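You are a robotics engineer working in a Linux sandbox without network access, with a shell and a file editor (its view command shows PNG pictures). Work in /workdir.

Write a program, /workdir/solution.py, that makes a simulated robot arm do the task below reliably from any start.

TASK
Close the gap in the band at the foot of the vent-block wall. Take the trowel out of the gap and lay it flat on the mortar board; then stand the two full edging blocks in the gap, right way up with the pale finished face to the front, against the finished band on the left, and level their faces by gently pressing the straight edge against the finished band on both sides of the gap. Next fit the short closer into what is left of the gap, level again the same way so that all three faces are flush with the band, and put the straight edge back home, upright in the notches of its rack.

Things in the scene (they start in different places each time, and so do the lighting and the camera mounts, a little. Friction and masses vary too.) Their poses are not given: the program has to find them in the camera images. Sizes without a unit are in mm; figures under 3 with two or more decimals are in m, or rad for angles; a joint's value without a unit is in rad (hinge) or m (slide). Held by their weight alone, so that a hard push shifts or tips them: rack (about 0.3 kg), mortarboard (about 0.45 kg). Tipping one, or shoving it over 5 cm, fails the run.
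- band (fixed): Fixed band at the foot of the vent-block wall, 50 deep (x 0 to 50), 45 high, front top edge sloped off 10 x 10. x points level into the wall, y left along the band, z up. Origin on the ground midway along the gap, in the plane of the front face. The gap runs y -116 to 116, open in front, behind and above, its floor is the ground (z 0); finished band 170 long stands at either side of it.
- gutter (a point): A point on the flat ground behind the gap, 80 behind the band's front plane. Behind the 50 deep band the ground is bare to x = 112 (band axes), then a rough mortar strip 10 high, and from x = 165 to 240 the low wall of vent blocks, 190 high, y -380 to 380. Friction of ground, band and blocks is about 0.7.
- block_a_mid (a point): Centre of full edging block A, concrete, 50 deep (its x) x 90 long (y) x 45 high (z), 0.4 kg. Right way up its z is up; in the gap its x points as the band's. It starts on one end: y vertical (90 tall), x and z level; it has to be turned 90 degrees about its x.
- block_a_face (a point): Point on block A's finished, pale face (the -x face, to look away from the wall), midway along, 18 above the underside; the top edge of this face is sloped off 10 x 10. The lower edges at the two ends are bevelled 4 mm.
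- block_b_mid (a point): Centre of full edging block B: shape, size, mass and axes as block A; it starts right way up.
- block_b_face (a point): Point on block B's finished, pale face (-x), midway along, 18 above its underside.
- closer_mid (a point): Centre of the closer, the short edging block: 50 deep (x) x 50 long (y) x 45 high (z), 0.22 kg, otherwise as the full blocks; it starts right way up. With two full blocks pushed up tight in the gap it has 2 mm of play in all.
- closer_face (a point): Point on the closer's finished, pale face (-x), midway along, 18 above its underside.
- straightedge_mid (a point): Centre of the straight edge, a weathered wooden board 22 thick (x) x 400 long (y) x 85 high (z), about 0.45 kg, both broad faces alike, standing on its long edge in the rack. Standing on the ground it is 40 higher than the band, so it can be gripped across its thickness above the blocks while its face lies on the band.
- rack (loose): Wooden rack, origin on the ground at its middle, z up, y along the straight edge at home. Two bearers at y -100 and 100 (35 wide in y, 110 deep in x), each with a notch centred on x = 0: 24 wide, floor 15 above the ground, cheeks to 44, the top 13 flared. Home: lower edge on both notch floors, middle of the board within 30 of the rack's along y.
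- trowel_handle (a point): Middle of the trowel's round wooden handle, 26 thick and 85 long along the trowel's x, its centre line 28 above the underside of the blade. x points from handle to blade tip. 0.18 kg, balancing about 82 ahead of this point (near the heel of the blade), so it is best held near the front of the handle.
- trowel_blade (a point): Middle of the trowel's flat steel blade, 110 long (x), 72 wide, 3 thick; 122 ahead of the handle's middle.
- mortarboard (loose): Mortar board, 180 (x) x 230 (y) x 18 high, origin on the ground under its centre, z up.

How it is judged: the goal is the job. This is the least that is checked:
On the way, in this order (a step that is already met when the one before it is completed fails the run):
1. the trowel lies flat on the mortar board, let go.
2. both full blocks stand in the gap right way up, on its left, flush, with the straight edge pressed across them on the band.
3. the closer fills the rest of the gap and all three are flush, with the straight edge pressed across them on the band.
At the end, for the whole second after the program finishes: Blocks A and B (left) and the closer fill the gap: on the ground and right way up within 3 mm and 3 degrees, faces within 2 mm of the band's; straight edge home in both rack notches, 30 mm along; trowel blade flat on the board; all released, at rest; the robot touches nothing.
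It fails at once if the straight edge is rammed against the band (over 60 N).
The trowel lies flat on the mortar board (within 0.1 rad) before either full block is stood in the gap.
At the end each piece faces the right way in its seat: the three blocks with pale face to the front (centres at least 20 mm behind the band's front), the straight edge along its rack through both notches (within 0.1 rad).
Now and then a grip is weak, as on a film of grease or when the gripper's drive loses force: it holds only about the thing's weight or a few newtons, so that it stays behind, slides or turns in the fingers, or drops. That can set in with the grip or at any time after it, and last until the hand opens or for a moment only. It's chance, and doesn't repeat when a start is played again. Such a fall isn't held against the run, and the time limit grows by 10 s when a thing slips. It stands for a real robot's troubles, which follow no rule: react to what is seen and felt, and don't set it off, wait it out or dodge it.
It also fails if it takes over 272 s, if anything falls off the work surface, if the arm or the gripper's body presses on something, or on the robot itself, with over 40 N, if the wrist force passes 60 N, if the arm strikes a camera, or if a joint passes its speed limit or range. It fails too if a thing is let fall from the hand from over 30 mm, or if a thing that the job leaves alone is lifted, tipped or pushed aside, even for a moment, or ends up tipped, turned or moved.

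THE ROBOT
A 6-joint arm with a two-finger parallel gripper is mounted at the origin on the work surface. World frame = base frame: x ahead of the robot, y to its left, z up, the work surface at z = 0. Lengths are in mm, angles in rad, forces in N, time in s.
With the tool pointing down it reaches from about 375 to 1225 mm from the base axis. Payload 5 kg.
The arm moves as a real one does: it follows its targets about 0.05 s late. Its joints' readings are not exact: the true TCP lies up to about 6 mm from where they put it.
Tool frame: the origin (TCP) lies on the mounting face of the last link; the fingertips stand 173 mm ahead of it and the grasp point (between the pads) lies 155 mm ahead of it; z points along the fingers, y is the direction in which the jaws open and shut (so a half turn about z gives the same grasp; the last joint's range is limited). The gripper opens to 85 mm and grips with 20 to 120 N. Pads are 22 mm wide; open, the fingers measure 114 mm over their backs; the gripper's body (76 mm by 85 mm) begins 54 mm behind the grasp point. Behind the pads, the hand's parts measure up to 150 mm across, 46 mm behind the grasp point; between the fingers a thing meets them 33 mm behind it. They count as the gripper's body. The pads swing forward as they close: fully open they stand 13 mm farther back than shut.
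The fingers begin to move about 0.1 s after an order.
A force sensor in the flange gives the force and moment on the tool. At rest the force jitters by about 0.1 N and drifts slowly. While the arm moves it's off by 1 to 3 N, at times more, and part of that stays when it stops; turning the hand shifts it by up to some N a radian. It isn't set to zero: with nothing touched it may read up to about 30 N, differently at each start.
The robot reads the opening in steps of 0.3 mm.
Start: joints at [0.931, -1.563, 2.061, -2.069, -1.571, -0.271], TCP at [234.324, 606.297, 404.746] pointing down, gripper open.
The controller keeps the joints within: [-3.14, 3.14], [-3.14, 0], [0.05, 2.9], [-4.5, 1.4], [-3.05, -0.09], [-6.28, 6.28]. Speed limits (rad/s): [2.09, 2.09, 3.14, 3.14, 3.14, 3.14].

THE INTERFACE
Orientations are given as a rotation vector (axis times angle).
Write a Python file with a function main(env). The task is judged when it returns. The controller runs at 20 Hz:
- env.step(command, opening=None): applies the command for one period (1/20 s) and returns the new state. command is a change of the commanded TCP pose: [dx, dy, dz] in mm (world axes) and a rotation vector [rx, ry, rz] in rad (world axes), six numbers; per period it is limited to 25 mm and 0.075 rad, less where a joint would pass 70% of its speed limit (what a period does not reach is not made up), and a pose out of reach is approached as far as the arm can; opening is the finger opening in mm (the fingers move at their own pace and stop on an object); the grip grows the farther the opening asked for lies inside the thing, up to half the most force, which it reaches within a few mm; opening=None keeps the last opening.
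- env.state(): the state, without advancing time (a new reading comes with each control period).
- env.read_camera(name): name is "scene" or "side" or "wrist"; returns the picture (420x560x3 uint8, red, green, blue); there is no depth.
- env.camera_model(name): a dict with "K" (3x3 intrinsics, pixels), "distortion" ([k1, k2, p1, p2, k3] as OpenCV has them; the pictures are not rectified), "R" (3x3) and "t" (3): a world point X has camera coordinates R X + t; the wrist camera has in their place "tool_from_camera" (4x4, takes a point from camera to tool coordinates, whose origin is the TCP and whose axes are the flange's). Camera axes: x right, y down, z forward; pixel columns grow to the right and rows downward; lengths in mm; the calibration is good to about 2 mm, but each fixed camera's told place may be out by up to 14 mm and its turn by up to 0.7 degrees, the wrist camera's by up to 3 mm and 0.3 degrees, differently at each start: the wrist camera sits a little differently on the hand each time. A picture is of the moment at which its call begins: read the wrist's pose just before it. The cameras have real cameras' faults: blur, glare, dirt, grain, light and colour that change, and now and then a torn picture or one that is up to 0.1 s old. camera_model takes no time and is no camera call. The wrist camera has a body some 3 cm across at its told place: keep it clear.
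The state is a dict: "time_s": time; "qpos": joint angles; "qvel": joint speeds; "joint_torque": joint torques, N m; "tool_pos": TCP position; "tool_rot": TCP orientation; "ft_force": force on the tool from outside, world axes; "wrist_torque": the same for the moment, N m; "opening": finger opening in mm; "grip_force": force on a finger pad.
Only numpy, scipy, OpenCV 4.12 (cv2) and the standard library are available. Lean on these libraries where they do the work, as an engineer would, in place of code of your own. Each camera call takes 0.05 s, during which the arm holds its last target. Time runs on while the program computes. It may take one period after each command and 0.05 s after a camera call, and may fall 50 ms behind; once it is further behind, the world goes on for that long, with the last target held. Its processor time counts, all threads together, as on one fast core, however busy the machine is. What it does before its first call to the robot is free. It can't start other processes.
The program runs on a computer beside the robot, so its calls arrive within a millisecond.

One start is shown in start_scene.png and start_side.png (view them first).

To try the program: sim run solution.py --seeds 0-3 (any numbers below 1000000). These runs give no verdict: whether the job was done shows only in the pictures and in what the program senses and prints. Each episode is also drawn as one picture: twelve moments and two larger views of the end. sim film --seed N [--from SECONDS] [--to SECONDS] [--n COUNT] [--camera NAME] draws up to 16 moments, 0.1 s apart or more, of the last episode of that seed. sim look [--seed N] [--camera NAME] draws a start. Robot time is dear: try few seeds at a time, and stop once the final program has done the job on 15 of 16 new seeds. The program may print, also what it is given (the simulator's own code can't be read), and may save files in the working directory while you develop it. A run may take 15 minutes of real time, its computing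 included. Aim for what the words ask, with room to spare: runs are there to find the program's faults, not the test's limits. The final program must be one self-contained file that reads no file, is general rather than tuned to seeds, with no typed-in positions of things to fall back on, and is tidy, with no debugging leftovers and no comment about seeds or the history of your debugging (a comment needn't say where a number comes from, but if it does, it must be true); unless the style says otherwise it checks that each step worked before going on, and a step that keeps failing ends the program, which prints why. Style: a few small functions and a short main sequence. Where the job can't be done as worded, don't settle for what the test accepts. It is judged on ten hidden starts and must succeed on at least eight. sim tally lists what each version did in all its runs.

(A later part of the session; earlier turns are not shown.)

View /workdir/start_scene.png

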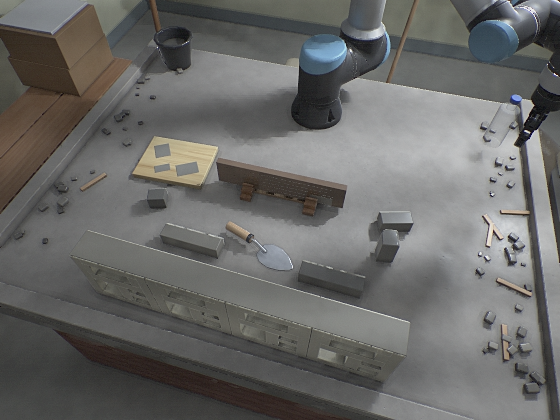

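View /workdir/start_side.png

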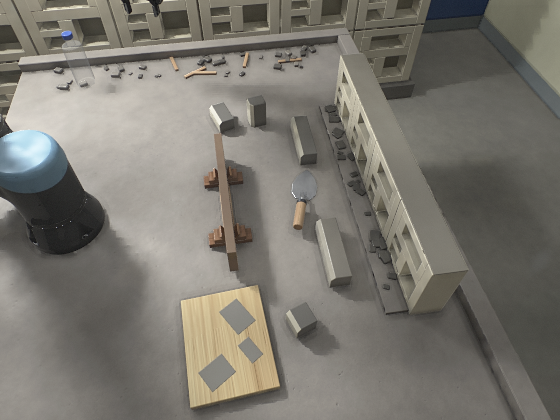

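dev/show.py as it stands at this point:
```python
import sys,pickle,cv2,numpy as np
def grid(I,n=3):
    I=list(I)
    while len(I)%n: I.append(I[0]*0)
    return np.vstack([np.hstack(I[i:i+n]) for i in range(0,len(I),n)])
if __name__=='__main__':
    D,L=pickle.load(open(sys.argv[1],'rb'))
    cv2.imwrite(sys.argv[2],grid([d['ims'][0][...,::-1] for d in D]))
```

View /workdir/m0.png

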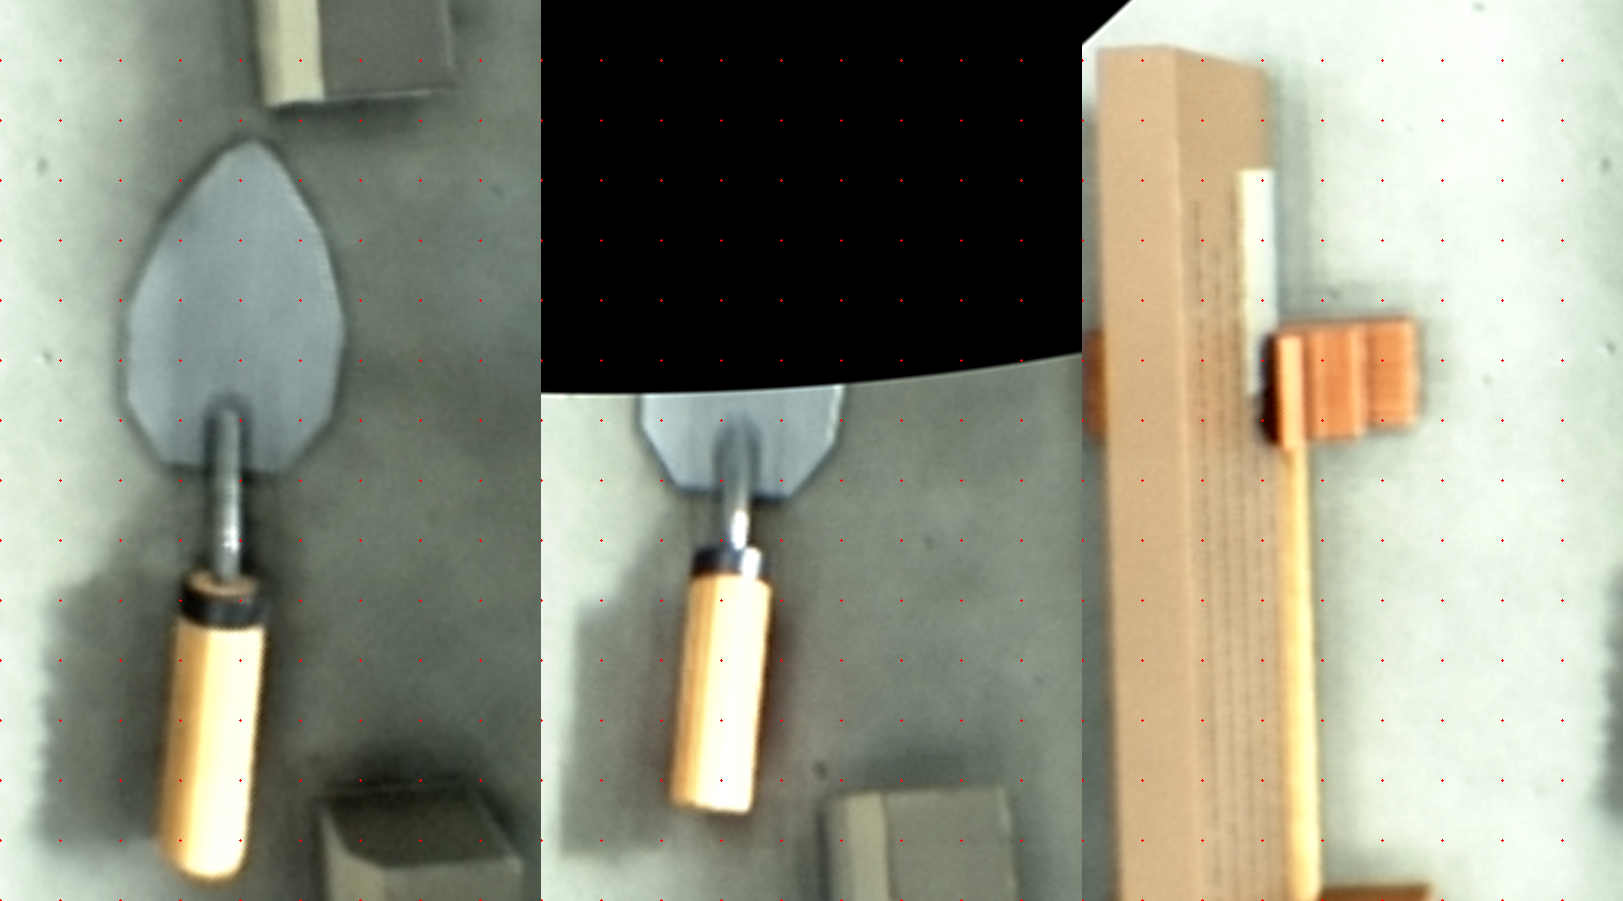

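```bash
cd /workdir; cat > dev/a_vision.py <<'E'
"""Close the gap in the edging band.

Things are found by fitting their known edges to the pictures of all three cameras, whose
calibration is corrected in the same fit. Every contact is made by feel. Each job is a loop of
look, act and check, so a thing that slips is looked for again and taken up where it lies.
Lengths are in mm; poses are 4x4 matrices in the world frame.
"""
from itertools import combinations, product

import cv2
import numpy as np
from scipy import fft
from scipy.spatial import ConvexHull
from scipy.spatial.transform import Rotation

cv2.setNumThreads(1)
X, Y, Z = np.eye(3)
PI = np.pi


# ---------------------------------------------------------------- geometry

def pose(position=(0, 0, 0), turn=(0, 0, 0)):
    T = np.eye(4)
    T[:3, :3] = cv2.Rodrigues(np.array(turn, float))[0]
    T[:3, 3] = position
    return T


def apply(T, points):
    return np.asarray(points, float) @ T[:3, :3].T + T[:3, 3]


def shifted(T, by):
    return pose(by) @ T


def turned(T, turn):
    """T turned about its own origin by a rotation vector in world axes."""
    return pose(T[:3, 3], turn) @ shifted(T, -T[:3, 3])


def difference(goal, T):
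    """The shift and the turn that take T to goal."""
    turn = Rotation.from_matrix(goal[:3, :3] @ T[:3, :3].T).as_rotvec()
    return np.r_[goal[:3, 3] - T[:3, 3], turn]


def heading(direction):
    return np.arctan2(direction[1], direction[0])


def box(xs, ys, zs):
    return np.array(list(product(xs, ys, zs)), float)


def edging(length):
    """Corners of an edging block about its centre, with its sloped edge and bevels."""
    end = length / 2
    return np.vstack([box([-25, 25], [4 - end, end - 4], [-22.5]),
                      box([-25, 25], [-end, end], [-18.5]),
                      box([-25], [-end, end], [12.5]), box([-15, 25], [-end, end], [22.5])])


class Thing:
    """A union of convex parts, with its edges cut into short pieces and its pose T."""

    def __init__(self, name, *parts, wooden=False):
        self.name, self.parts, self.wooden = name, parts, wooden
        self.T, self.seen_from = None, 0
        ends, normals, solids = [], [], []
        for corners in parts:
            planes = np.unique(ConvexHull(corners).equations.round(5) + 0.0, axis=0)
            solids.append(np.resize(planes, (16, 4)))
            on_plane = np.abs(planes[:, :3] @ corners.T + planes[:, 3:]) < 0.05
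            for i, j in combinations(range(len(planes)), 2):
                edge = corners[on_plane[i] & on_plane[j]]
                length = np.linalg.norm(edge[0] - edge[-1]) if len(edge) else 0
                if length > 5:
                    cuts = np.linspace(edge[0], edge[-1], int(length / 32) + 2)
                    ends += zip(cuts[:-1], cuts[1:])
                    normals += [planes[[i, j], :3]] * (len(cuts) - 1)
        self.ends, self.normals, self.solids = map(np.array, (ends, normals, solids))
        self.rounded = (self.normals[:, 0] * self.normals[:, 1]).sum(1) > 0.8

    def edges(self, T, eye):
        """The pieces of edge that show from `eye` when the thing is at T."""
        ends = apply(T, self.ends)
        facing = np.einsum("nfk,nk->nf", self.normals @ T[:3, :3].T, eye - ends[:, 0]) > 0
        return ends[np.where(self.rounded, facing.sum(1) == 1, facing.any(1))]

    def planes(self):
        return self.solids @ np.linalg.inv(self.T)

    def distance(self, points):
        """How far the nearest of the points is outside the thing (never an overestimate)."""
        planes = self.planes()
        return (planes[..., :3] @ points.T + planes[..., 3:]).max(1).min()

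    def resting(self, up, at=(0, 0), yaw=0.0, floor=0.0):
        """The pose in which the thing rests on `floor` with its own axis `up` pointing up."""
        height = floor - (np.vstack(self.parts) @ up).min()
        tip = np.cross(up, Z) * PI / 2 if abs(up[2]) < 0.5 else X * PI * (up[2] < 0)
        return pose((*at, height), Z * yaw) @ pose(turn=tip)


def make_things():
    band_piece = np.vstack([box([0], [116, 286], [0, 35]), box([10], [116, 286], [45]),
                            box([50], [116, 286], [0, 45])])
    handle = np.array([(x, 13 * np.cos(a), 28 + 13 * np.sin(a))
                       for x in (-42.5, 42.5) for a in np.arange(12) * PI / 6])
    blade = np.vstack([box([x], [-w, w], [0, 3])
                       for x, w in ((67, 20), (88, 34), (113, 36), (145, 26), (177, 3))])
    bearers = [box([-x, x], [y - 17.5, y + 17.5], [0, z])
               for y in (-100, 100) for x, z in ((55, 15), (25, 44))]
    return (Thing("band", band_piece, band_piece * [1, -1, 1], box([112, 165], [-380, 380], [0, 10]),
                  box([165, 240], [-380, 380], [0, 190])),
            Thing("mortar board", box([-90, 90], [-115, 115], [0, 18]), wooden=True),
            Thing("straight edge", box([-11, 11], [-200, 200], [0, 85]), wooden=True),
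            Thing("rack", *bearers, wooden=True),
            Thing("trowel", handle, blade),
            Thing("block A", edging(90)), Thing("block B", edging(90)), Thing("closer", edging(50)))


# ---------------------------------------------------------------- vision

# Where the open hand stands in the wrist camera's pictures, in pixels.
HAND_OUTLINE = np.array([(0, 292), (85, 280), (130, 250), (160, 252), (160, 305), (130, 338),
                         (255, 342), (312, 312), (314, 252), (360, 258), (385, 298), (450, 305),
                         (500, 420), (0, 420)])
# Expected errors of a camera's pose: three shifts and three turns.
FIXED_ERROR = np.repeat([8.0, 0.007], 3)
MOUNT_ERROR = np.array([2.0, 2.0, 4.0, 0.004, 0.004, 0.004])
ARM_ERROR = np.repeat([0.6, 0.001], 3)


class View:
    """A picture and its camera. The wrist camera's views share one correction, `mount`."""

    def __init__(self, frames, model, tool=None, mount=None):
        self.image = cv2.GaussianBlur(np.mean(frames, 0, dtype=np.float32), (0, 0), 0.7)
        self.K, self.radial = np.array(model["K"]), model["distortion"][:2]
        self.usable = np.zeros(self.image.shape[:2], np.uint8)
        self.usable[4:-4, 4:-4] = 1
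        self.mount, self.correction = mount, np.zeros(6)
        if tool is None:
            self.told = np.linalg.inv(np.vstack([np.c_[model["R"], model["t"]], [0, 0, 0, 1]]))
        else:
            self.told = tool @ model["tool_from_camera"]
            cv2.fillPoly(self.usable, [HAND_OUTLINE], 0)
        slopes = np.linalg.norm(self.image[2::4, ::4] - self.image[:-2:4, ::4], axis=2) / 2
        self.faint = 1.2 + np.median(slopes)
        self.update()

    def update(self):
        total = self.correction + (0 if self.mount is None else self.mount)
        self.T = self.told @ pose(total[:3], total[3:])

    def project(self, points):
        local = (points - self.T[:3, 3]) @ self.T[:3, :3]
        x, y = (local[..., i] / np.maximum(local[..., 2], 1) for i in (0, 1))
        r2 = np.minimum(x * x + y * y, 3)
        scale = 1 + r2 * (self.radial[0] + r2 * self.radial[1])
        return np.stack([x * scale * self.K[0, 0] + self.K[0, 2],
                         y * scale * self.K[1, 1] + self.K[1, 2]], -1)


def sample(image, pixels):
    return cv2.remap(image, pixels.astype(np.float32), None, cv2.INTER_LINEAR)


def hidden(points, eye, things):
    """Which points are cut off from the eye by one of the things."""
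    planes = np.vstack([thing.planes() for thing in things])
    outside = planes[..., :3] @ points.T + planes[..., 3:] + 1.5
    rate = planes[..., :3] @ (eye - points).T + 1e-9
    crossing = -outside / rate
    enter = np.where(rate < 0, crossing, 0).max(1)
    leave = np.where(rate > 0, crossing, 1).min(1)
    return (leave > np.maximum(enter, 0)).any(0)


def measure(thing, view, reach, others):
    """Look up to `reach` pixels to either side of each visible piece of edge.

    Returns per piece: its middle, how it moves in the picture (pixels per mm), its weight,
    and the offsets and strengths of the picture's edges near it.
    """
    eye = view.T[:3, 3]
    ends = thing.edges(thing.T, eye)
    pixels = view.project(ends)
    length = np.linalg.norm(pixels[:, 1] - pixels[:, 0], axis=1)
    keep = sample(view.usable, pixels).all(1) & (length > 3)
    if keep.any():
        keep[keep] = ~hidden(ends[keep].mean(1), eye, [thing, *others])
    if not keep.any():
        return None
    ends, pixels, length = ends[keep], pixels[keep], length[keep]
    normal = (pixels[:, 1] - pixels[:, 0])[:, ::-1] * [1, -1] / length[:, None]
    middle = ends.mean(1)
    moves = view.project(middle[:, None] + np.eye(3)) - view.project(middle)[:, None]
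    along = view.project(np.linspace(ends[:, 0], ends[:, 1], 10, axis=1)[:, 1:-1])
    steps = np.arange(-reach - 2, reach + 3)
    grid = along[:, :, None] + normal[:, None, None] * steps[:, None]
    profile = sample(view.image, grid.reshape(len(ends), -1, 2)).reshape(*grid.shape[:3], 3).mean(1)
    slope = np.linalg.norm(profile[:, 2:] - profile[:, :-2], axis=2) / 2
    before, here, after = slope[:, :-2], slope[:, 1:-1], slope[:, 2:]
    peak = (here > before) & (here >= after)
    offsets = steps[2:-2] + peak * (after - before) / np.maximum(4 * here - 2 * (before + after), 1e-6)
    strength = peak * here ** 2 / (here ** 2 + view.faint ** 2) * (here / (slope.max(1, keepdims=True) + 1e-6)) ** 0.3
    return middle, np.einsum("nkp,np->nk", moves, normal), np.sqrt(length / 20), offsets, strength


def fit(things, views, widths, others=(), calibrate=False):
    """Slide and turn the things on the ground, and if asked the cameras, until the edges agree.

    There is one round for each of `widths`, the distance in pixels at which an edge attracts.
    """
    first_view = 3 * len(things)
    errors = [np.tile([30, 30, 0.3], len(things))]
    if calibrate:
        errors += [FIXED_ERROR if v.mount is None else ARM_ERROR for v in views] + [MOUNT_ERROR]
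        mount = next((v.mount for v in views if v.mount is not None), np.zeros(6))
    prior = np.concatenate(errors) ** -2.0
    for width in widths:
        rows = []
        for (i, thing), (j, view) in product(enumerate(things), enumerate(views)):
            found = measure(thing, view, int(2 * width + 1.5), [*things, *others])
            if found is None:
                continue
            middle, moves, *rest = found
            J = np.zeros((len(middle), len(prior)))
            J[:, 3 * i:3 * i + 3] = np.c_[moves[:, :2], np.cross(middle - thing.T[:3, 3], moves)[:, 2]]
            if calibrate:
                R = view.T[:3, :3]
                camera = -np.c_[moves @ R, np.cross(middle - view.T[:3, 3], moves) @ R]
                J[:, first_view + 6 * j:first_view + 6 * j + 6] = camera
                J[:, -6:] = camera * (view.mount is not None)
            rows.append((J, *rest))
        if not rows:
            return
        J, weight, offsets, strength = map(np.concatenate, zip(*rows))
        step, so_far = np.zeros((2, len(prior)))
        if calibrate:
            so_far[first_view:] = np.concatenate([v.correction for v in views] + [mount])
        for _ in range(4):
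            pull = strength * np.exp(-0.5 * ((offsets - (J @ step)[:, None]) / width) ** 2)
            pull *= (weight / (pull.sum(1) + 0.15) / width ** 2)[:, None]
            step = np.linalg.solve(J.T * pull.sum(1) @ J + np.diag(prior),
                                   J.T @ (pull * offsets).sum(1) - prior * so_far)
        for thing, (dx, dy, turn) in zip(things, step[:first_view].reshape(-1, 3)):
            thing.T = shifted(turned(thing.T, Z * turn), (dx, dy, 0))
        if calibrate:
            mount += step[-6:]
            for view, change in zip(views, step[first_view:].reshape(-1, 6)):
                view.correction += change
                view.update()


def support(thing, views, others):
    """How well the pictures bear the thing's pose out: a score, and the share of edges found."""
    found = total = 0.0
    for view in views:
        measured = measure(thing, view, 3, others)
        if measured is not None:
            _, _, weight, offsets, strength = measured
            found += weight @ (strength * np.exp(-0.5 * (offsets / 0.9) ** 2)).max(1)
            total += weight.sum()
    return found - 0.25 * total, found / max(total, 1)


def edge_field(views, grid, wooden, known):
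    """The pictures' edges laid onto a level grid of points, as doubled-angle complex numbers."""
    field = np.zeros(grid.shape[:2], np.complex64)
    for view in views:
        usable = view.usable.copy()
        for thing in known:
            for part in thing.parts:
                outline = view.project(apply(thing.T, part)).clip(-2000, 2000).astype(np.int32)
                if view.mount is None or np.ptp(part, axis=0).max() < 300:
                    cv2.fillConvexPoly(usable, cv2.convexHull(outline), 0)
        pixels = view.project(grid)
        usable = cv2.erode(sample(usable, pixels), np.ones((3, 3))) > 0
        if not usable.any():
            continue
        flat = sample(view.image, pixels)
        if wooden:
            flat = 100 * np.log((flat[..., :1] + 20) / (flat[..., 2:] + 20))
        flat = cv2.GaussianBlur(flat, (0, 0), 0.8)
        gx, gy = (np.atleast_3d(cv2.Sobel(flat, -1, i, 1 - i, scale=1 / 8)) for i in (1, 0))
        doubled = (np.einsum("ijk,ijk->ij", gx - gy, gx + gy) - 2j * np.einsum("ijk,ijk->ij", gx, gy)) * -1
        size = np.abs(doubled)
        field += usable * doubled / (size + 9 * np.median(size[usable][::7]) + 2)
    return field


def sweep(edges, views, area, cell, yaws, wooden=False, known=(), count=1):
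    """Try the level ones of `edges` at every place in `area` and every yaw; the best moves."""
    edges = edges[np.abs(edges[:, 0, 2] - edges[:, 1, 2]) < 1]
    levels = edges[:, 0, 2].round()
    low = np.array(area[0], np.float32)
    nx, ny = (fft.next_fast_len(int(n)) for n in (np.array(area[1]) - low) / cell)
    places = low + cell * np.indices((nx, ny), np.float32).transpose(1, 2, 0)
    spectra = {z: fft.fft2(edge_field(views, np.dstack([places, np.full((nx, ny), z, np.float32)]),
                                      wooden, known)) for z in set(levels)}
    points = np.linspace(edges[:, 0], edges[:, 1], 16, axis=1) @ [1, 1j, 0] / cell
    span = points[:, -1:] - points[:, :1]
    expected = np.broadcast_to(-span ** 2 / np.abs(span), points.shape)
    best, best_yaw = np.full((nx, ny), -np.inf, np.float32), np.zeros((nx, ny))
    for yaw in yaws:
        total = 0
        for z, spectrum in spectra.items():
            at = points[levels == z] * np.exp(1j * yaw)
            template = np.zeros((nx, ny), np.complex64)
            np.add.at(template, (at.real.round().astype(int) % nx, at.imag.round().astype(int) % ny),
                      expected[levels == z] * np.exp(2j * yaw))
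            total = total + spectrum * fft.fft2(template).conj()
        score = fft.ifft2(total).real
        best_yaw[score > best] = yaw
        best = np.maximum(best, score)
    moves = []
    for _ in range(count):
        peak = np.unravel_index(best.argmax(), best.shape)
        moves.append(pose((*places[peak], 0), Z * best_yaw[peak]))
        best[np.linalg.norm(places - places[peak], axis=2) < 25] = -np.inf
    return moves
E
cat > dev/t1.py <<'E'
import sys,pickle,time
sys.path.append('dev')
from a_vision import *
from show import grid
np.set_printoptions(precision=3,suppress=True,linewidth=160)
def load(s):
    D,_=pickle.load(open(f'data/s{s}.pkl','rb')); mount=np.zeros(6)
    return [View(d['ims'],d['model'],*((pose(d['state']['tool_pos'],d['state']['tool_rot']),mount) if d['cam']=='wrist' else ())) for d in D]
def draw(v,things,s=1):
    im=cv2.resize(v.image.astype('u1')[...,::-1],None,fx=s,fy=s,interpolation=cv2.INTER_CUBIC)
    things=[t for t in things if t.T is not None]
    for t in things:
        e=t.edges(t.T,v.T[:3,3]); e=e[~hidden(e.mean(1),v.T[:3,3],things)]
        for a,b in (v.project(e)+.5)*s-.5:
            if max(abs(a).max(),abs(b).max())<3000: cv2.line(im,tuple((a*8).astype(int).tolist()),tuple((b*8).astype(int).tolist()),(0,0,255),1,cv2.LINE_AA,3)
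    return im
AREA=((200,-600),(960,600))
def above(t,T): return t.edges(T,Z*1e7+[.0,0,0])
if __name__=='__main__':
  for s in range(12):
    V=load(s); band,board,edge,rack,trowel,A,B,C=make_things()
    for nm,vs in (('scene',V[:1]),('side',V[1:2]),('wrist',V[2:])):
        t0=time.process_time(); out=[]
        for t,z,yaws in ((band,0,np.arange(-.4,.4,.015)),(board,0,np.arange(-1.57,1.57,.05)),(edge,15,np.arange(-1.57,1.57,.025))):
            T=pose((0,0,z)); e=above(t,T)
            M=sweep(e,vs,AREA,4,yaws,t.wooden)[0]; out+=[M[0,3],M[1,3],heading(M[:,0])]
        print(s,nm,np.array(out),round(time.process_time()-t0,2))
E
export OMP_NUM_THREADS=1 OPENBLAS_NUM_THREADS=1; python3 dev/t1.py
```

```text
0 scene [ 796.     -80.       0.005  388.    -392.      -0.02   412.     -28.      -0.07 ] 0.53
0 side [ 632.     -20.      -0.055  396.    -392.      -0.02   424.     -80.      -0.045] 0.52
0 wrist [640.    -16.     -0.01  532.    -32.     -0.07  456.    -40.     -0.045] 0.65
1 scene [ 640.      28.       0.065  404.    -380.      -0.07   940.     -32.       0.005] 0.63
1 side [ 636.      16.       0.05   384.    -400.      -0.07   432.     -52.       0.005] 0.6
1 wrist [636.     32.      0.065 532.      0.      0.08  432.    -40.      0.005] 0.7
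2 scene [ 624.       0.      -0.04   416.    -364.      -0.07   428.     -12.      -0.045] 0.53
2 side [ 644.     -4.     -0.04  420.   -380.     -0.07  440.    -56.     -0.02] 0.53
2 wrist [632.     -8.     -0.04  484.    -36.     -0.22  432.     16.     -0.045] 0.69
3 scene [ 764.       4.       0.005  400.    -388.      -0.07   444.     -40.       0.005] 0.58
3 side [ 632.     -24.       0.005  392.    -388.      -0.07   440.     -88.       0.005] 0.53
3 wrist [624.    -12.      0.02  484.    -48.     -0.07  440.    -40.      0.005] 0.71
4 scene [ 764.     -16.      -0.055  392.    -392.       0.03   424.     -28.       0.005] 0.62
4 side [ 640.      -4.      -0.04   400.    -392.       0.03   432.     -92.       0.005] 0.65
4 wrist [ 644.       8.      -0.04   412.    -380.       0.03   444.     -20.       0.005] 0.97
5 scene [ 644.      12.      -0.025  396.    -400.      -0.12   420.     -16.      -0.02 ] 0.53
5 side [ 644.      24.      -0.025  384.    -384.      -0.12   416.      12.      -0.02 ] 0.53
5 wrist [644.    28.    -0.01 280.    20.     0.03 400.   -20.    -0.02] 0.87
6 scene [ 648.      -8.      -0.01   400.    -392.      -0.02   444.     -32.       0.055] 0.56
6 side [ 648.       4.      -0.025  388.    -384.      -0.02   440.     -24.       0.03 ] 0.52
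6 wrist [ 640.      -4.      -0.01   392.    -392.      -0.02   436.     -32.       0.055] 0.67
7 scene [ 756.     24.     -0.04  392.   -376.      0.13  424.    -24.     -0.02] 0.6
7 side [ 636.      32.      -0.025  400.    -384.       0.13   428.     -80.      -0.02 ] 0.52
7 wrist [640.     28.     -0.025 544.    -32.      0.03  440.    -52.      0.005] 0.66
8 scene [ 720.      52.       0.035  408.    -388.       0.03   444.     -40.      -0.045] 0.68
8 side [ 632.      12.       0.035  384.    -404.       0.03   420.     -52.      -0.045] 0.54
8 wrist [ 632.      36.       0.035  396.    -388.       0.03   424.     -44.      -0.02 ] 0.7
9 scene [ 708.       0.       0.035  396.    -372.       0.08   420.     -20.      -0.045] 0.6
9 side [ 636.      -4.       0.035  384.    -380.       0.08   416.       8.       0.005] 0.58
9 wrist [640.     -4.      0.02  464.    -28.     -0.02  420.    -48.     -0.045] 0.8
10 scene [ 708.       8.       0.035  408.    -368.      -0.02   432.     -16.       0.03 ] 0.55
10 side [ 632.      12.       0.035  396.    -368.      -0.02   428.     -36.       0.03 ] 0.53
10 wrist [ 628.     -4.      0.05  408.   -384.      0.03  432.    -40.      0.03] 0.68
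11 scene [ 612.     -24.       0.005  388.    -404.       0.03   432.     -24.       0.005] 0.53
11 side [ 632.      -4.       0.005  396.    -392.       0.08   444.      -8.       0.005] 0.56
11 wrist [ 624.      -8.       0.005  400.    -384.       0.08   444.     -12.      -0.02 ] 0.69
```

```bash
cd /workdir; python3 - <<'E'
s=open('dev/a_vision.py').read()
a=s.index("        gx, gy = (np.atleast"); b=s.index("        size = np.abs(doubled)")
s=s[:a]+'''        gx, gy = (np.atleast_3d(cv2.Sobel(flat, -1, i, 1 - i, scale=1 / 8)) for i in (0, 1))
        doubled = ((gx + 1j * gy) ** 2) @ np.ones(gx.shape[2], np.float32)
'''+s[b:]
s+='''

def plan_edges(thing, T):
    """The edges that show from straight above."""
    return thing.edges(T, T[:3, 3] + 1e9 * Z)


def around(centre, reach):
    return np.asarray(centre)[:2] - reach, np.asarray(centre)[:2] + reach


def layout_shift(things, views):
    """How far from their poses the views show the things, taken together."""
    edges = np.vstack([plan_edges(thing, thing.T) for thing in things])
    return sweep(edges, views, WORKSPACE, 3, [0.0], within=50)[0][:3, 3]


def best_of(thing, poses, views, others):
    """Fit the thing from each of the poses and keep the best; the share of its edges found."""
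    results = []
    for thing.T in poses:
        fit([thing], views, [2.5, 1.5, 1], others)
        results.append((*support(thing, views, others), thing.T))
    _, share, thing.T = max(results, key=lambda result: result[0])
    return share


def find(thing, views, others, area, ups=(Z,), floors=(0,)):
    """Search the area for a thing that rests on one of the floors with one of its axes up."""
    poses = []
    for up, floor in product(ups, floors):
        T = thing.resting(up, floor=floor)
        moves = sweep(plan_edges(thing, T), views, area, 3, np.arange(0, 2 * PI, 0.12), known=others, count=2)
        poses += [move @ T for move in moves]
    best_of(thing, poses, views, others)
    at, yaw = thing.T[:2, 3], heading(thing.T[:, 0] if abs(thing.T[2, 0]) < 0.5 else thing.T[:, 1])
    poses = [thing.resting(up, at, yaw + k * PI / 2, floor) for up, floor, k in product(ups, floors, range(4))]
    return best_of(thing, poses, views, others)
'''
s=s.replace("known=(), count=1):","known=(), count=1, within=np.inf):").replace("    moves = []\n","    best[np.linalg.norm(places, axis=2) > within] = -np.inf\n    moves = []\n")
open('dev/a_vision.py','w').write(s)
E
python3 - <<'E'
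s=open('/workdir/dev/a_vision.py').read()
s=s.replace(''', count=1, within=np.inf):''',', count=1, near=None):').replace("    best[np.linalg.norm(places, axis=2) > within] = -np.inf\n","    if near is not None:\n        best[np.linalg.norm(places - near[:2], axis=2) > 45] = -np.inf\n")
s=s.replace('''    return sweep(edges, views, WORKSPACE, 3, [0.0], within=50)[0][:3, 3]''','''    origin = things[0].T[:3, 3]
    return sweep(edges - origin, views, WORKSPACE, 3, [-0.015, 0, 0.015], near=origin)[0][:3, 3] - origin''')
s=s.replace("# Where the open hand","WORKSPACE = (230, -580), (930, 540)\n# Where the open hand")
open('/workdir/dev/a_vision.py','w').write(s)
E
cat > dev/t2.py <<'E'
from t1 import *
def survey(V):
    band,board,edge,rack,trowel,A,B,C=things=make_things()
    side=V[1:2]; wrist=V[2:]
    T0=np.eye(4)
    band.T=sweep(plan_edges(band,T0),side,WORKSPACE,4,np.arange(-.4,.4,.015))[0]
    board.T=sweep(plan_edges(board,T0),side,WORKSPACE,4,np.arange(-1.57,1.57,.05),True)[0]
    rack.T=sweep(np.vstack([plan_edges(rack,T0),plan_edges(edge,pose(15*Z))]),side,WORKSPACE,4,np.arange(-1.57,1.57,.025),True,[band,board])[0]
    edge.T=shifted(rack.T,15*Z)
    big=[band,board,rack,edge]
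    fit(big,side,[2.5,1.5,1])
    sh=layout_shift(big,wrist)
    for t in big: t.T=shifted(t.T,sh)
    for v in V[:2]:
        v.correction[:3]=-layout_shift(big,[v])@v.T[:3,:3]; v.update()
    fit(big,V,[4,3,2.5,2,1.5,1],calibrate=True)
    best_of(edge,[shifted(edge.T,edge.T[:3,1]*d) for d in range(-32,33,8)],V,[band,board,rack])
    known=list(big); sh=[]
    for t,ups in ((trowel,[Z]),(B,[Z]),(A,[Y,-Y]),(C,[Z])):
        sh.append(find(t,V,known,((300,-520),(780,520)),ups)); known.append(t)
    fit(things,V,[1.5,1,1],calibrate=True)
    return things
if __name__=='__main__':
  for s in map(int,sys.argv[1:]):
    V=load(s); t0=time.process_time()
    things=survey(V)
    print(s,round(time.process_time()-t0,2),'mount',V[2].mount,'fix',V[0].correction[:3],V[1].correction[:3])
    for t in things: print('   ',t.name,t.T[:3,3].round(1),round(heading(t.T[:,0]),3),t.T[2,:3].round(),np.array(support(t,V,[o for o in things if o is not t])),np.array([support(t,[v],[o for o in things if o is not t])[1] for v in V]).round(2))
    cv2.imwrite(f'data/o{s}.png',grid([draw(v,things) for v in V]))
E
export OMP_NUM_THREADS=1 OPENBLAS_NUM_THREADS=1; echo 0 1 2 3 4 5 6 7 8 9 10 11 | xargs -n3 -P4 sh -c 'python3 dev/t2.py $0 $1 $2 > data/l$0.txt 2>&1'; cat data/l{0,3,6,9}.txt
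```

```text
0 4.07 mount [ 0.597 -0.604  3.271  0.001  0.003  0.017] fix [ 8.882  7.028 -0.113] [14.971 -6.606  3.742]
    band [639.5  -8.3   0. ] -0.05 [0. 0. 1.] [132.749   0.487] [0.76 0.68 0.09 0.31 0.36 0.38]
    mortar board [ 407.3 -384.4    0. ] -0.011 [0. 0. 1.] [17.36   0.403] [0.76 0.85 0.   0.   0.01 0.  ]
    straight edge [564.6 -48.7  15. ] 1.342 [0. 0. 1.] [-20.681   0.141] [0.26 0.27 0.   0.08 0.07 0.1 ]
    rack [535.7 -44.    0. ] 1.469 [0. 0. 1.] [6.574 0.299] [0.35 0.46 0.   0.14 0.3  0.29]
    trowel [505.9 171.    0. ] -2.033 [0. 0. 1.] [3.133 0.29 ] [0.47 0.15 0.21 0.27 0.43 0.25]
    block A [564.2 326.4  45. ] 0.098 [0. 1. 0.] [7.749 0.386] [0.68 0.83 0.09 0.   0.   0.  ]
    block B [ 707.7 -157.5   22.5] 3.105 [0. 0. 1.] [4.038 0.332] [0.57 0.38 0.   0.   0.23 0.31]
    closer [ 569.1 -340.9   22.5] -0.116 [0. 0. 1.] [8.702 0.414] [0.7  0.78 0.   0.   0.17 0.12]
1 4.17 mount [ 2.43  -0.287 -5.085 -0.    -0.004  0.016] fix [  2.163  -2.157 -10.583] [ 9.229 -6.35  -4.005]
    band [636.8  30.8   0. ] 0.063 [0. 0. 1.] [252.822   0.661] [0.77 0.65 0.65 0.61 0.66 0.61]
    mortar board [ 389.1 -389.4    0. ] -0.047 [0. 0. 1.] [53.621  0.751] [0.72 0.82 0.   0.71 0.88 0.54]
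    straight edge [432.2 -36.5  15. ] 0.014 [0. 0. 1.] [83.381  0.742] [0.8  0.87 0.73 0.65 0.67 0.79]
    rack [432.2 -43.2   0. ] 0.019 [0. 0. 1.] [51.463  0.546] [0.63 0.57 0.81 0.43 0.54 0.5 ]
    trowel [605.  -45.5   0. ] 1.484 [0. 0. 1.] [35.051  0.596] [0.56 0.55 0.   0.57 0.57 0.73]
    block A [582.6 335.6  45. ] 0.507 [0. 1. 0.] [24.625  0.646] [0.51 0.83 0.66 0.6  0.   0.  ]
    block B [439.7 345.   22.5] -0.251 [0. 0. 1.] [17.578  0.624] [0.59 0.67 0.62 0.   0.   0.  ]
    closer [ 542.  -328.    22.5] -0.434 [0. 0. 1.] [20.772  0.629] [0.67 0.6  0.   0.   0.71 0.56]
2 4.04 mount [ 0.314 -1.821 -3.459 -0.002 -0.006  0.013] fix [ -1.988   3.685 -11.475] [ 1.76   4.387 -4.01 ]
    band [630.5  -8.    0. ] -0.04 [0. 0. 1.] [229.656   0.637] [0.79 0.72 0.45 0.59 0.55 0.57]
    mortar board [ 409.8 -385.1    0. ] -0.068 [0. 0. 1.] [38.641  0.624] [0.81 0.73 0.   0.   0.83 0.34]
    straight edge [427.5 -19.4  15. ] -0.033 [0. 0. 1.] [79.023  0.69 ] [0.84 0.79 0.77 0.49 0.73 0.64]
    rack [428.4 -23.6   0. ] -0.036 [0. 0. 1.] [54.799  0.592] [0.71 0.62 0.52 0.52 0.57 0.65]
    trowel [578.8 -56.4   0. ] 1.058 [0. 0. 1.] [46.42   0.694] [0.61 0.92 0.   0.75 0.61 0.64]
    block A [555.9 338.8  45. ] 0.276 [0. 1. 0.] [22.583  0.678] [0.72 0.74 0.64 0.6  0.   0.  ]
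    block B [428.7 352.   22.5] 0.242 [0. 0. 1.] [26.248  0.803] [0.66 0.8  0.91 0.   0.   0.  ]
    closer [ 540.  -372.3   22.5] 0.454 [0. 0. 1.] [21.196  0.695] [0.76 0.7  0.   0.   0.78 0.53]
3 4.0 mount [ 0.508 -0.277 -1.113 -0.002 -0.002  0.016] fix [ 3.017  0.333 -7.665] [12.976  2.668 -5.462]
    band [625.7 -11.9   0. ] 0.017 [0. 0. 1.] [224.801   0.619] [0.71 0.61 0.62 0.58 0.6  0.58]
    mortar board [ 392.5 -386.     0. ] -0.041 [0. 0. 1.] [66.226  0.858] [0.86 0.88 0.   0.85 0.96 0.69]
    straight edge [437.  -37.4  15. ] 0.01 [0. 0. 1.] [89.2    0.768] [0.89 0.8  0.86 0.68 0.8  0.68]
    rack [437.6 -39.9   0. ] 0.022 [0. 0. 1.] [52.071  0.553] [0.67 0.57 0.55 0.54 0.53 0.49]
    trowel [573.7 -77.5   0. ] 1.203 [0. 0. 1.] [38.735  0.63 ] [0.61 0.8  0.   0.72 0.47 0.62]
    block A [414.5 348.1  45. ] -0.165 [ 0. -1.  0.] [20.862  0.721] [0.8  0.69 0.7  0.   0.   0.  ]
    block B [569.1 350.3  22.5] 0.35 [0. 0. 1.] [23.444  0.639] [0.76 0.67 0.64 0.45 0.   0.  ]
    closer [ 535.9 -341.3   22.5] -0.485 [0. 0. 1.] [27.016  0.743] [0.78 0.82 0.   0.   0.76 0.64]
4 4.06 mount [ 0.686  1.094 -3.715 -0.002 -0.004  0.017] fix [1.68  6.257 0.294] [10.619 -9.599  6.07 ]
    band [647.9   4.8   0. ] -0.042 [0. 0. 1.] [244.688   0.654] [0.73 0.7  0.61 0.53 0.66 0.65]
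    mortar board [ 410.2 -382.7    0. ] 0.036 [0. 0. 1.] [62.305  0.794] [0.78 0.82 0.   0.71 0.97 0.6 ]
    straight edge [439.7 -21.   15. ] 0.007 [0. 0. 1.] [91.95   0.763] [0.86 0.81 0.75 0.64 0.83 0.71]
    rack [440.2 -26.7   0. ] 0.01 [0. 0. 1.] [54.78   0.577] [0.71 0.59 0.46 0.6  0.49 0.67]
    trowel [601.8 -61.1   0. ] 1.16 [0. 0. 1.] [35.601  0.599] [0.65 0.8  0.   0.64 0.5  0.5 ]
    block A [548.5 327.5  45. ] -0.386 [0. 1. 0.] [23.447  0.689] [0.79 0.65 0.58 0.77 0.   0.  ]
    block B [439.  370.5  22.5] 0.563 [0. 0. 1.] [20.621  0.704] [0.63 0.71 0.75 0.   0.   0.  ]
    closer [ 552.6 -364.8   22.5] 0.177 [0. 0. 1.] [24.824  0.723] [0.77 0.71 0.   0.   0.69 0.74]
5 4.17 mount [ 0.006  2.558 -6.276 -0.001 -0.006  0.013] fix [ 2.227  1.547 -2.622] [13.    -4.978  5.005]
    band [644.2  23.2   0. ] -0.017 [0. 0. 1.] [262.974   0.675] [0.71 0.74 0.64 0.56 0.67 0.68]
    mortar board [ 393.9 -388.6    0. ] -0.098 [0. 0. 1.] [51.828  0.715] [0.69 0.84 0.   0.48 0.89 0.5 ]
    straight edge [421.1  -3.   15. ] -0.023 [0. 0. 1.] [99.758  0.827] [0.82 0.79 0.82 0.87 0.73 0.91]
    rack [422.2 -13.2   0. ] -0.022 [0. 0. 1.] [49.393  0.564] [0.74 0.58 0.55 0.53 0.45 0.7 ]
    trowel [581.2 -44.3   0. ] 1.089 [0. 0. 1.] [30.015  0.539] [0.68 0.56 0.1  0.47 0.45 0.62]
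    block A [424.6 323.9  45. ] -0.426 [0. 1. 0.] [17.95   0.645] [0.66 0.78 0.53 0.   0.   0.  ]
    block B [560.8 360.3  22.5] 0.471 [0. 0. 1.] [22.463  0.638] [0.65 0.68 0.65 0.55 0.   0.  ]
    closer [ 577.3 -376.3   22.5] -0.616 [0. 0. 1.] [18.658  0.642] [0.7  0.76 0.   0.   0.58 0.49]
6 4.08 mount [ 0.156 -1.164 -1.363 -0.003 -0.004  0.016] fix [4.196 0.264 2.291] [ 9.646  8.203 -0.689]
    band [637.9  -4.6   0. ] -0.005 [0. 0. 1.] [222.031   0.619] [0.74 0.7  0.57 0.53 0.57 0.5 ]
    mortar board [ 386.  -390.5    0. ] -0.009 [0. 0. 1.] [55.649  0.759] [0.73 0.89 0.   0.7  0.87 0.47]
    straight edge [434.8 -29.8  15. ] 0.049 [0. 0. 1.] [87.123  0.741] [0.87 0.9  0.7  0.71 0.56 0.68]
    rack [436.1 -39.5   0. ] 0.048 [0. 0. 1.] [59.148  0.602] [0.77 0.64 0.62 0.57 0.54 0.57]
    trowel [607.4 -70.2   0. ] 1.332 [0. 0. 1.] [34.064  0.576] [0.67 0.56 0.   0.48 0.52 0.71]
    block A [437.8 314.3  45. ] 0.001 [0. 1. 0.] [20.193  0.717] [0.76 0.79 0.64 0.   0.   0.  ]
    block B [574.2 353.   22.5] -2.731 [0. 0. 1.] [14.592  0.48 ] [0.51 0.62 0.44 0.37 0.   0.  ]
    closer [ 541.2 -354.3   22.5] -0.204 [0. 0. 1.] [22.644  0.702] [0.79 0.93 0.   0.   0.56 0.61]
7 3.94 mount [ 2.597  1.618 -1.628  0.002 -0.008  0.016] fix [-0.329  5.    -5.913] [15.271  4.224  5.08 ]
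    band [639.6  27.2   0. ] -0.024 [0. 0. 1.] [219.13    0.617] [0.73 0.7  0.52 0.54 0.57 0.55]
    mortar board [ 411.6 -384.9    0. ] 0.128 [0. 0. 1.] [55.666  0.734] [0.77 0.8  0.   0.29 0.98 0.52]
    straight edge [559.7 -39.   15. ] -1.593 [0. 0. 1.] [-13.194   0.182] [0.22 0.34 0.   0.08 0.21 0.12]
    rack [532.6 -39.6   0. ] -1.524 [0. 0. 1.] [11.808  0.336] [0.3  0.48 0.   0.3  0.25 0.36]
    trowel [626.4 -28.5   0. ] 1.743 [0. 0. 1.] [22.837  0.586] [0.6  0.78 0.   0.51 0.62 0.56]
    block A [415.7 317.6  45. ] -0.44 [0. 1. 0.] [24.185  0.765] [0.75 0.83 0.73 0.   0.   0.  ]
    block B [539.9 347.3  22.5] 0.516 [0. 0. 1.] [25.823  0.75 ] [0.73 0.72 0.83 0.69 0.   0.  ]
    closer [ 566.9 -351.1   22.5] -0.305 [0. 0. 1.] [21.569  0.678] [0.73 0.83 0.   0.   0.63 0.56]
8 4.52 mount [ 1.239 -0.509 -2.341 -0.001 -0.005  0.013] fix [ 1.851 -4.888 -2.487] [12.608 -9.112 10.593]
    band [631.7  33.    0. ] 0.043 [0. 0. 1.] [234.274   0.633] [0.74 0.7  0.54 0.58 0.61 0.55]
    mortar board [ 391.1 -386.5    0. ] 0.043 [0. 0. 1.] [61.842  0.82 ] [0.87 0.84 0.   0.7  0.93 0.59]
    straight edge [424.  -34.2  15. ] -0.02 [0. 0. 1.] [78.227  0.689] [0.83 0.72 0.71 0.57 0.69 0.67]
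    rack [424.2 -28.5   0. ] -0.018 [0. 0. 1.] [56.545  0.589] [0.68 0.66 0.54 0.54 0.55 0.57]
    trowel [606.  -43.7   0. ] 1.427 [0. 0. 1.] [32.013  0.566] [0.64 0.61 0.   0.52 0.53 0.59]
    block A [534.7 316.7  45. ] -0.229 [0. 1. 0.] [26.477  0.732] [0.77 0.74 0.64 0.82 0.   0.  ]
    block B [445.9 338.5  22.5] -0.123 [0. 0. 1.] [22.185  0.719] [0.68 0.73 0.74 0.   0.   0.  ]
    closer [ 564.8 -354.2   22.5] -0.333 [0. 0. 1.] [21.281  0.663] [0.82 0.74 0.   0.   0.57 0.55]
9 3.98 mount [ 0.166  0.337 -3.307 -0.002 -0.008  0.014] fix [ -2.49   10.317 -10.572] [ 9.94  -5.691 -8.365]
    band [645.8  -8.    0. ] 0.043 [0. 0. 1.] [236.623   0.643] [0.71 0.68 0.58 0.6  0.63 0.6 ]
    mortar board [ 392.7 -386.3    0. ] 0.066 [0. 0. 1.] [45.545  0.659] [0.68 0.83 0.   0.   0.87 0.4 ]
    straight edge [421.5 -22.8  15. ] -0.043 [0. 0. 1.] [84.179  0.718] [0.89 0.76 0.82 0.49 0.71 0.77]
    rack [421.7 -29.7   0. ] -0.039 [0. 0. 1.] [55.641  0.585] [0.69 0.65 0.44 0.56 0.55 0.6 ]
    trowel [649.3 -62.3   0. ] -1.193 [0. 0. 1.] [23.851  0.56 ] [0.53 0.46 0.   0.62 0.57 0.57]
    block A [579.2 342.1  45. ] 0.501 [0. 1. 0.] [28.075  0.714] [0.68 0.66 0.74 0.77 0.   0.  ]
    block B [710.6 -45.9  22.5] -0.25 [0. 0. 1.] [-2.079  0.226] [0.3  0.22 0.   0.19 0.22 0.24]
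    closer [ 580.  -371.1   22.5] 0.144 [0. 0. 1.] [18.893  0.652] [0.8  0.6  0.   0.   0.62 0.61]
10 3.97 mount [ 3.677 -0.191 -3.873 -0.001 -0.005  0.016] fix [-5.929  1.365 -1.296] [14.581  6.715 -0.155]
    band [630.1  -3.1   0. ] 0.048 [0. 0. 1.] [248.655   0.654] [0.75 0.67 0.58 0.58 0.66 0.65]
    mortar board [ 406.3 -383.3    0. ] -0.003 [0. 0. 1.] [59.208  0.78 ] [0.75 0.77 0.   0.59 0.98 0.65]
    straight edge [431.4 -31.9  15. ] 0.026 [0. 0. 1.] [77.566  0.679] [0.87 0.75 0.77 0.56 0.58 0.64]
    rack [431.4 -26.3   0. ] 0.027 [0. 0. 1.] [55.782  0.576] [0.7  0.61 0.5  0.54 0.55 0.57]
    trowel [609.7 -77.8   0. ] 1.496 [0. 0. 1.] [41.109  0.644] [0.65 0.76 0.   0.67 0.53 0.67]
    block A [435.9 332.2  45. ] -0.214 [0. 1. 0.] [21.47   0.722] [0.62 0.78 0.75 0.   0.   0.  ]
    block B [568.4 335.1  22.5] 0.474 [0. 0. 1.] [27.888  0.701] [0.66 0.74 0.77 0.59 0.   0.  ]
    closer [ 556.6 -335.2   22.5] 0.011 [0. 0. 1.] [20.266  0.65 ] [0.75 0.69 0.   0.   0.58 0.6 ]
11 4.27 mount [-0.053 -1.102 -3.693 -0.001 -0.007  0.013] fix [  5.081   6.215 -10.103] [ 8.742  1.855 11.442]
    band [624.3  -8.5   0. ] 0.008 [0. 0. 1.] [259.074   0.677] [0.81 0.73 0.63 0.55 0.67 0.61]
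    mortar board [ 396.2 -389.6    0. ] 0.067 [0. 0. 1.] [58.832  0.783] [0.8  0.82 0.   0.65 0.95 0.51]
    straight edge [441.8  -9.9  15. ] 0.002 [0. 0. 1.] [91.92   0.775] [0.88 0.82 0.77 0.69 0.73 0.79]
    rack [442.3 -15.1   0. ] 0.003 [0. 0. 1.] [56.782  0.605] [0.69 0.59 0.61 0.52 0.61 0.7 ]
    trowel [590.8 -84.8   0. ] 1.283 [0. 0. 1.] [36.289  0.605] [0.73 0.84 0.   0.55 0.42 0.63]
    block A [577.4 316.1  45. ] 0.296 [0. 1. 0.] [27.068  0.677] [0.73 0.78 0.67 0.57 0.   0.  ]
    block B [434.9 357.7  22.5] -0.416 [0. 0. 1.] [25.912  0.782] [0.83 0.65 0.85 0.   0.   0.  ]
    closer [ 557.  -337.2   22.5] 0.312 [0. 0. 1.] [27.059  0.748] [0.83 0.77 0.   0.   0.74 0.69]
```

View /workdir/data/o9.png

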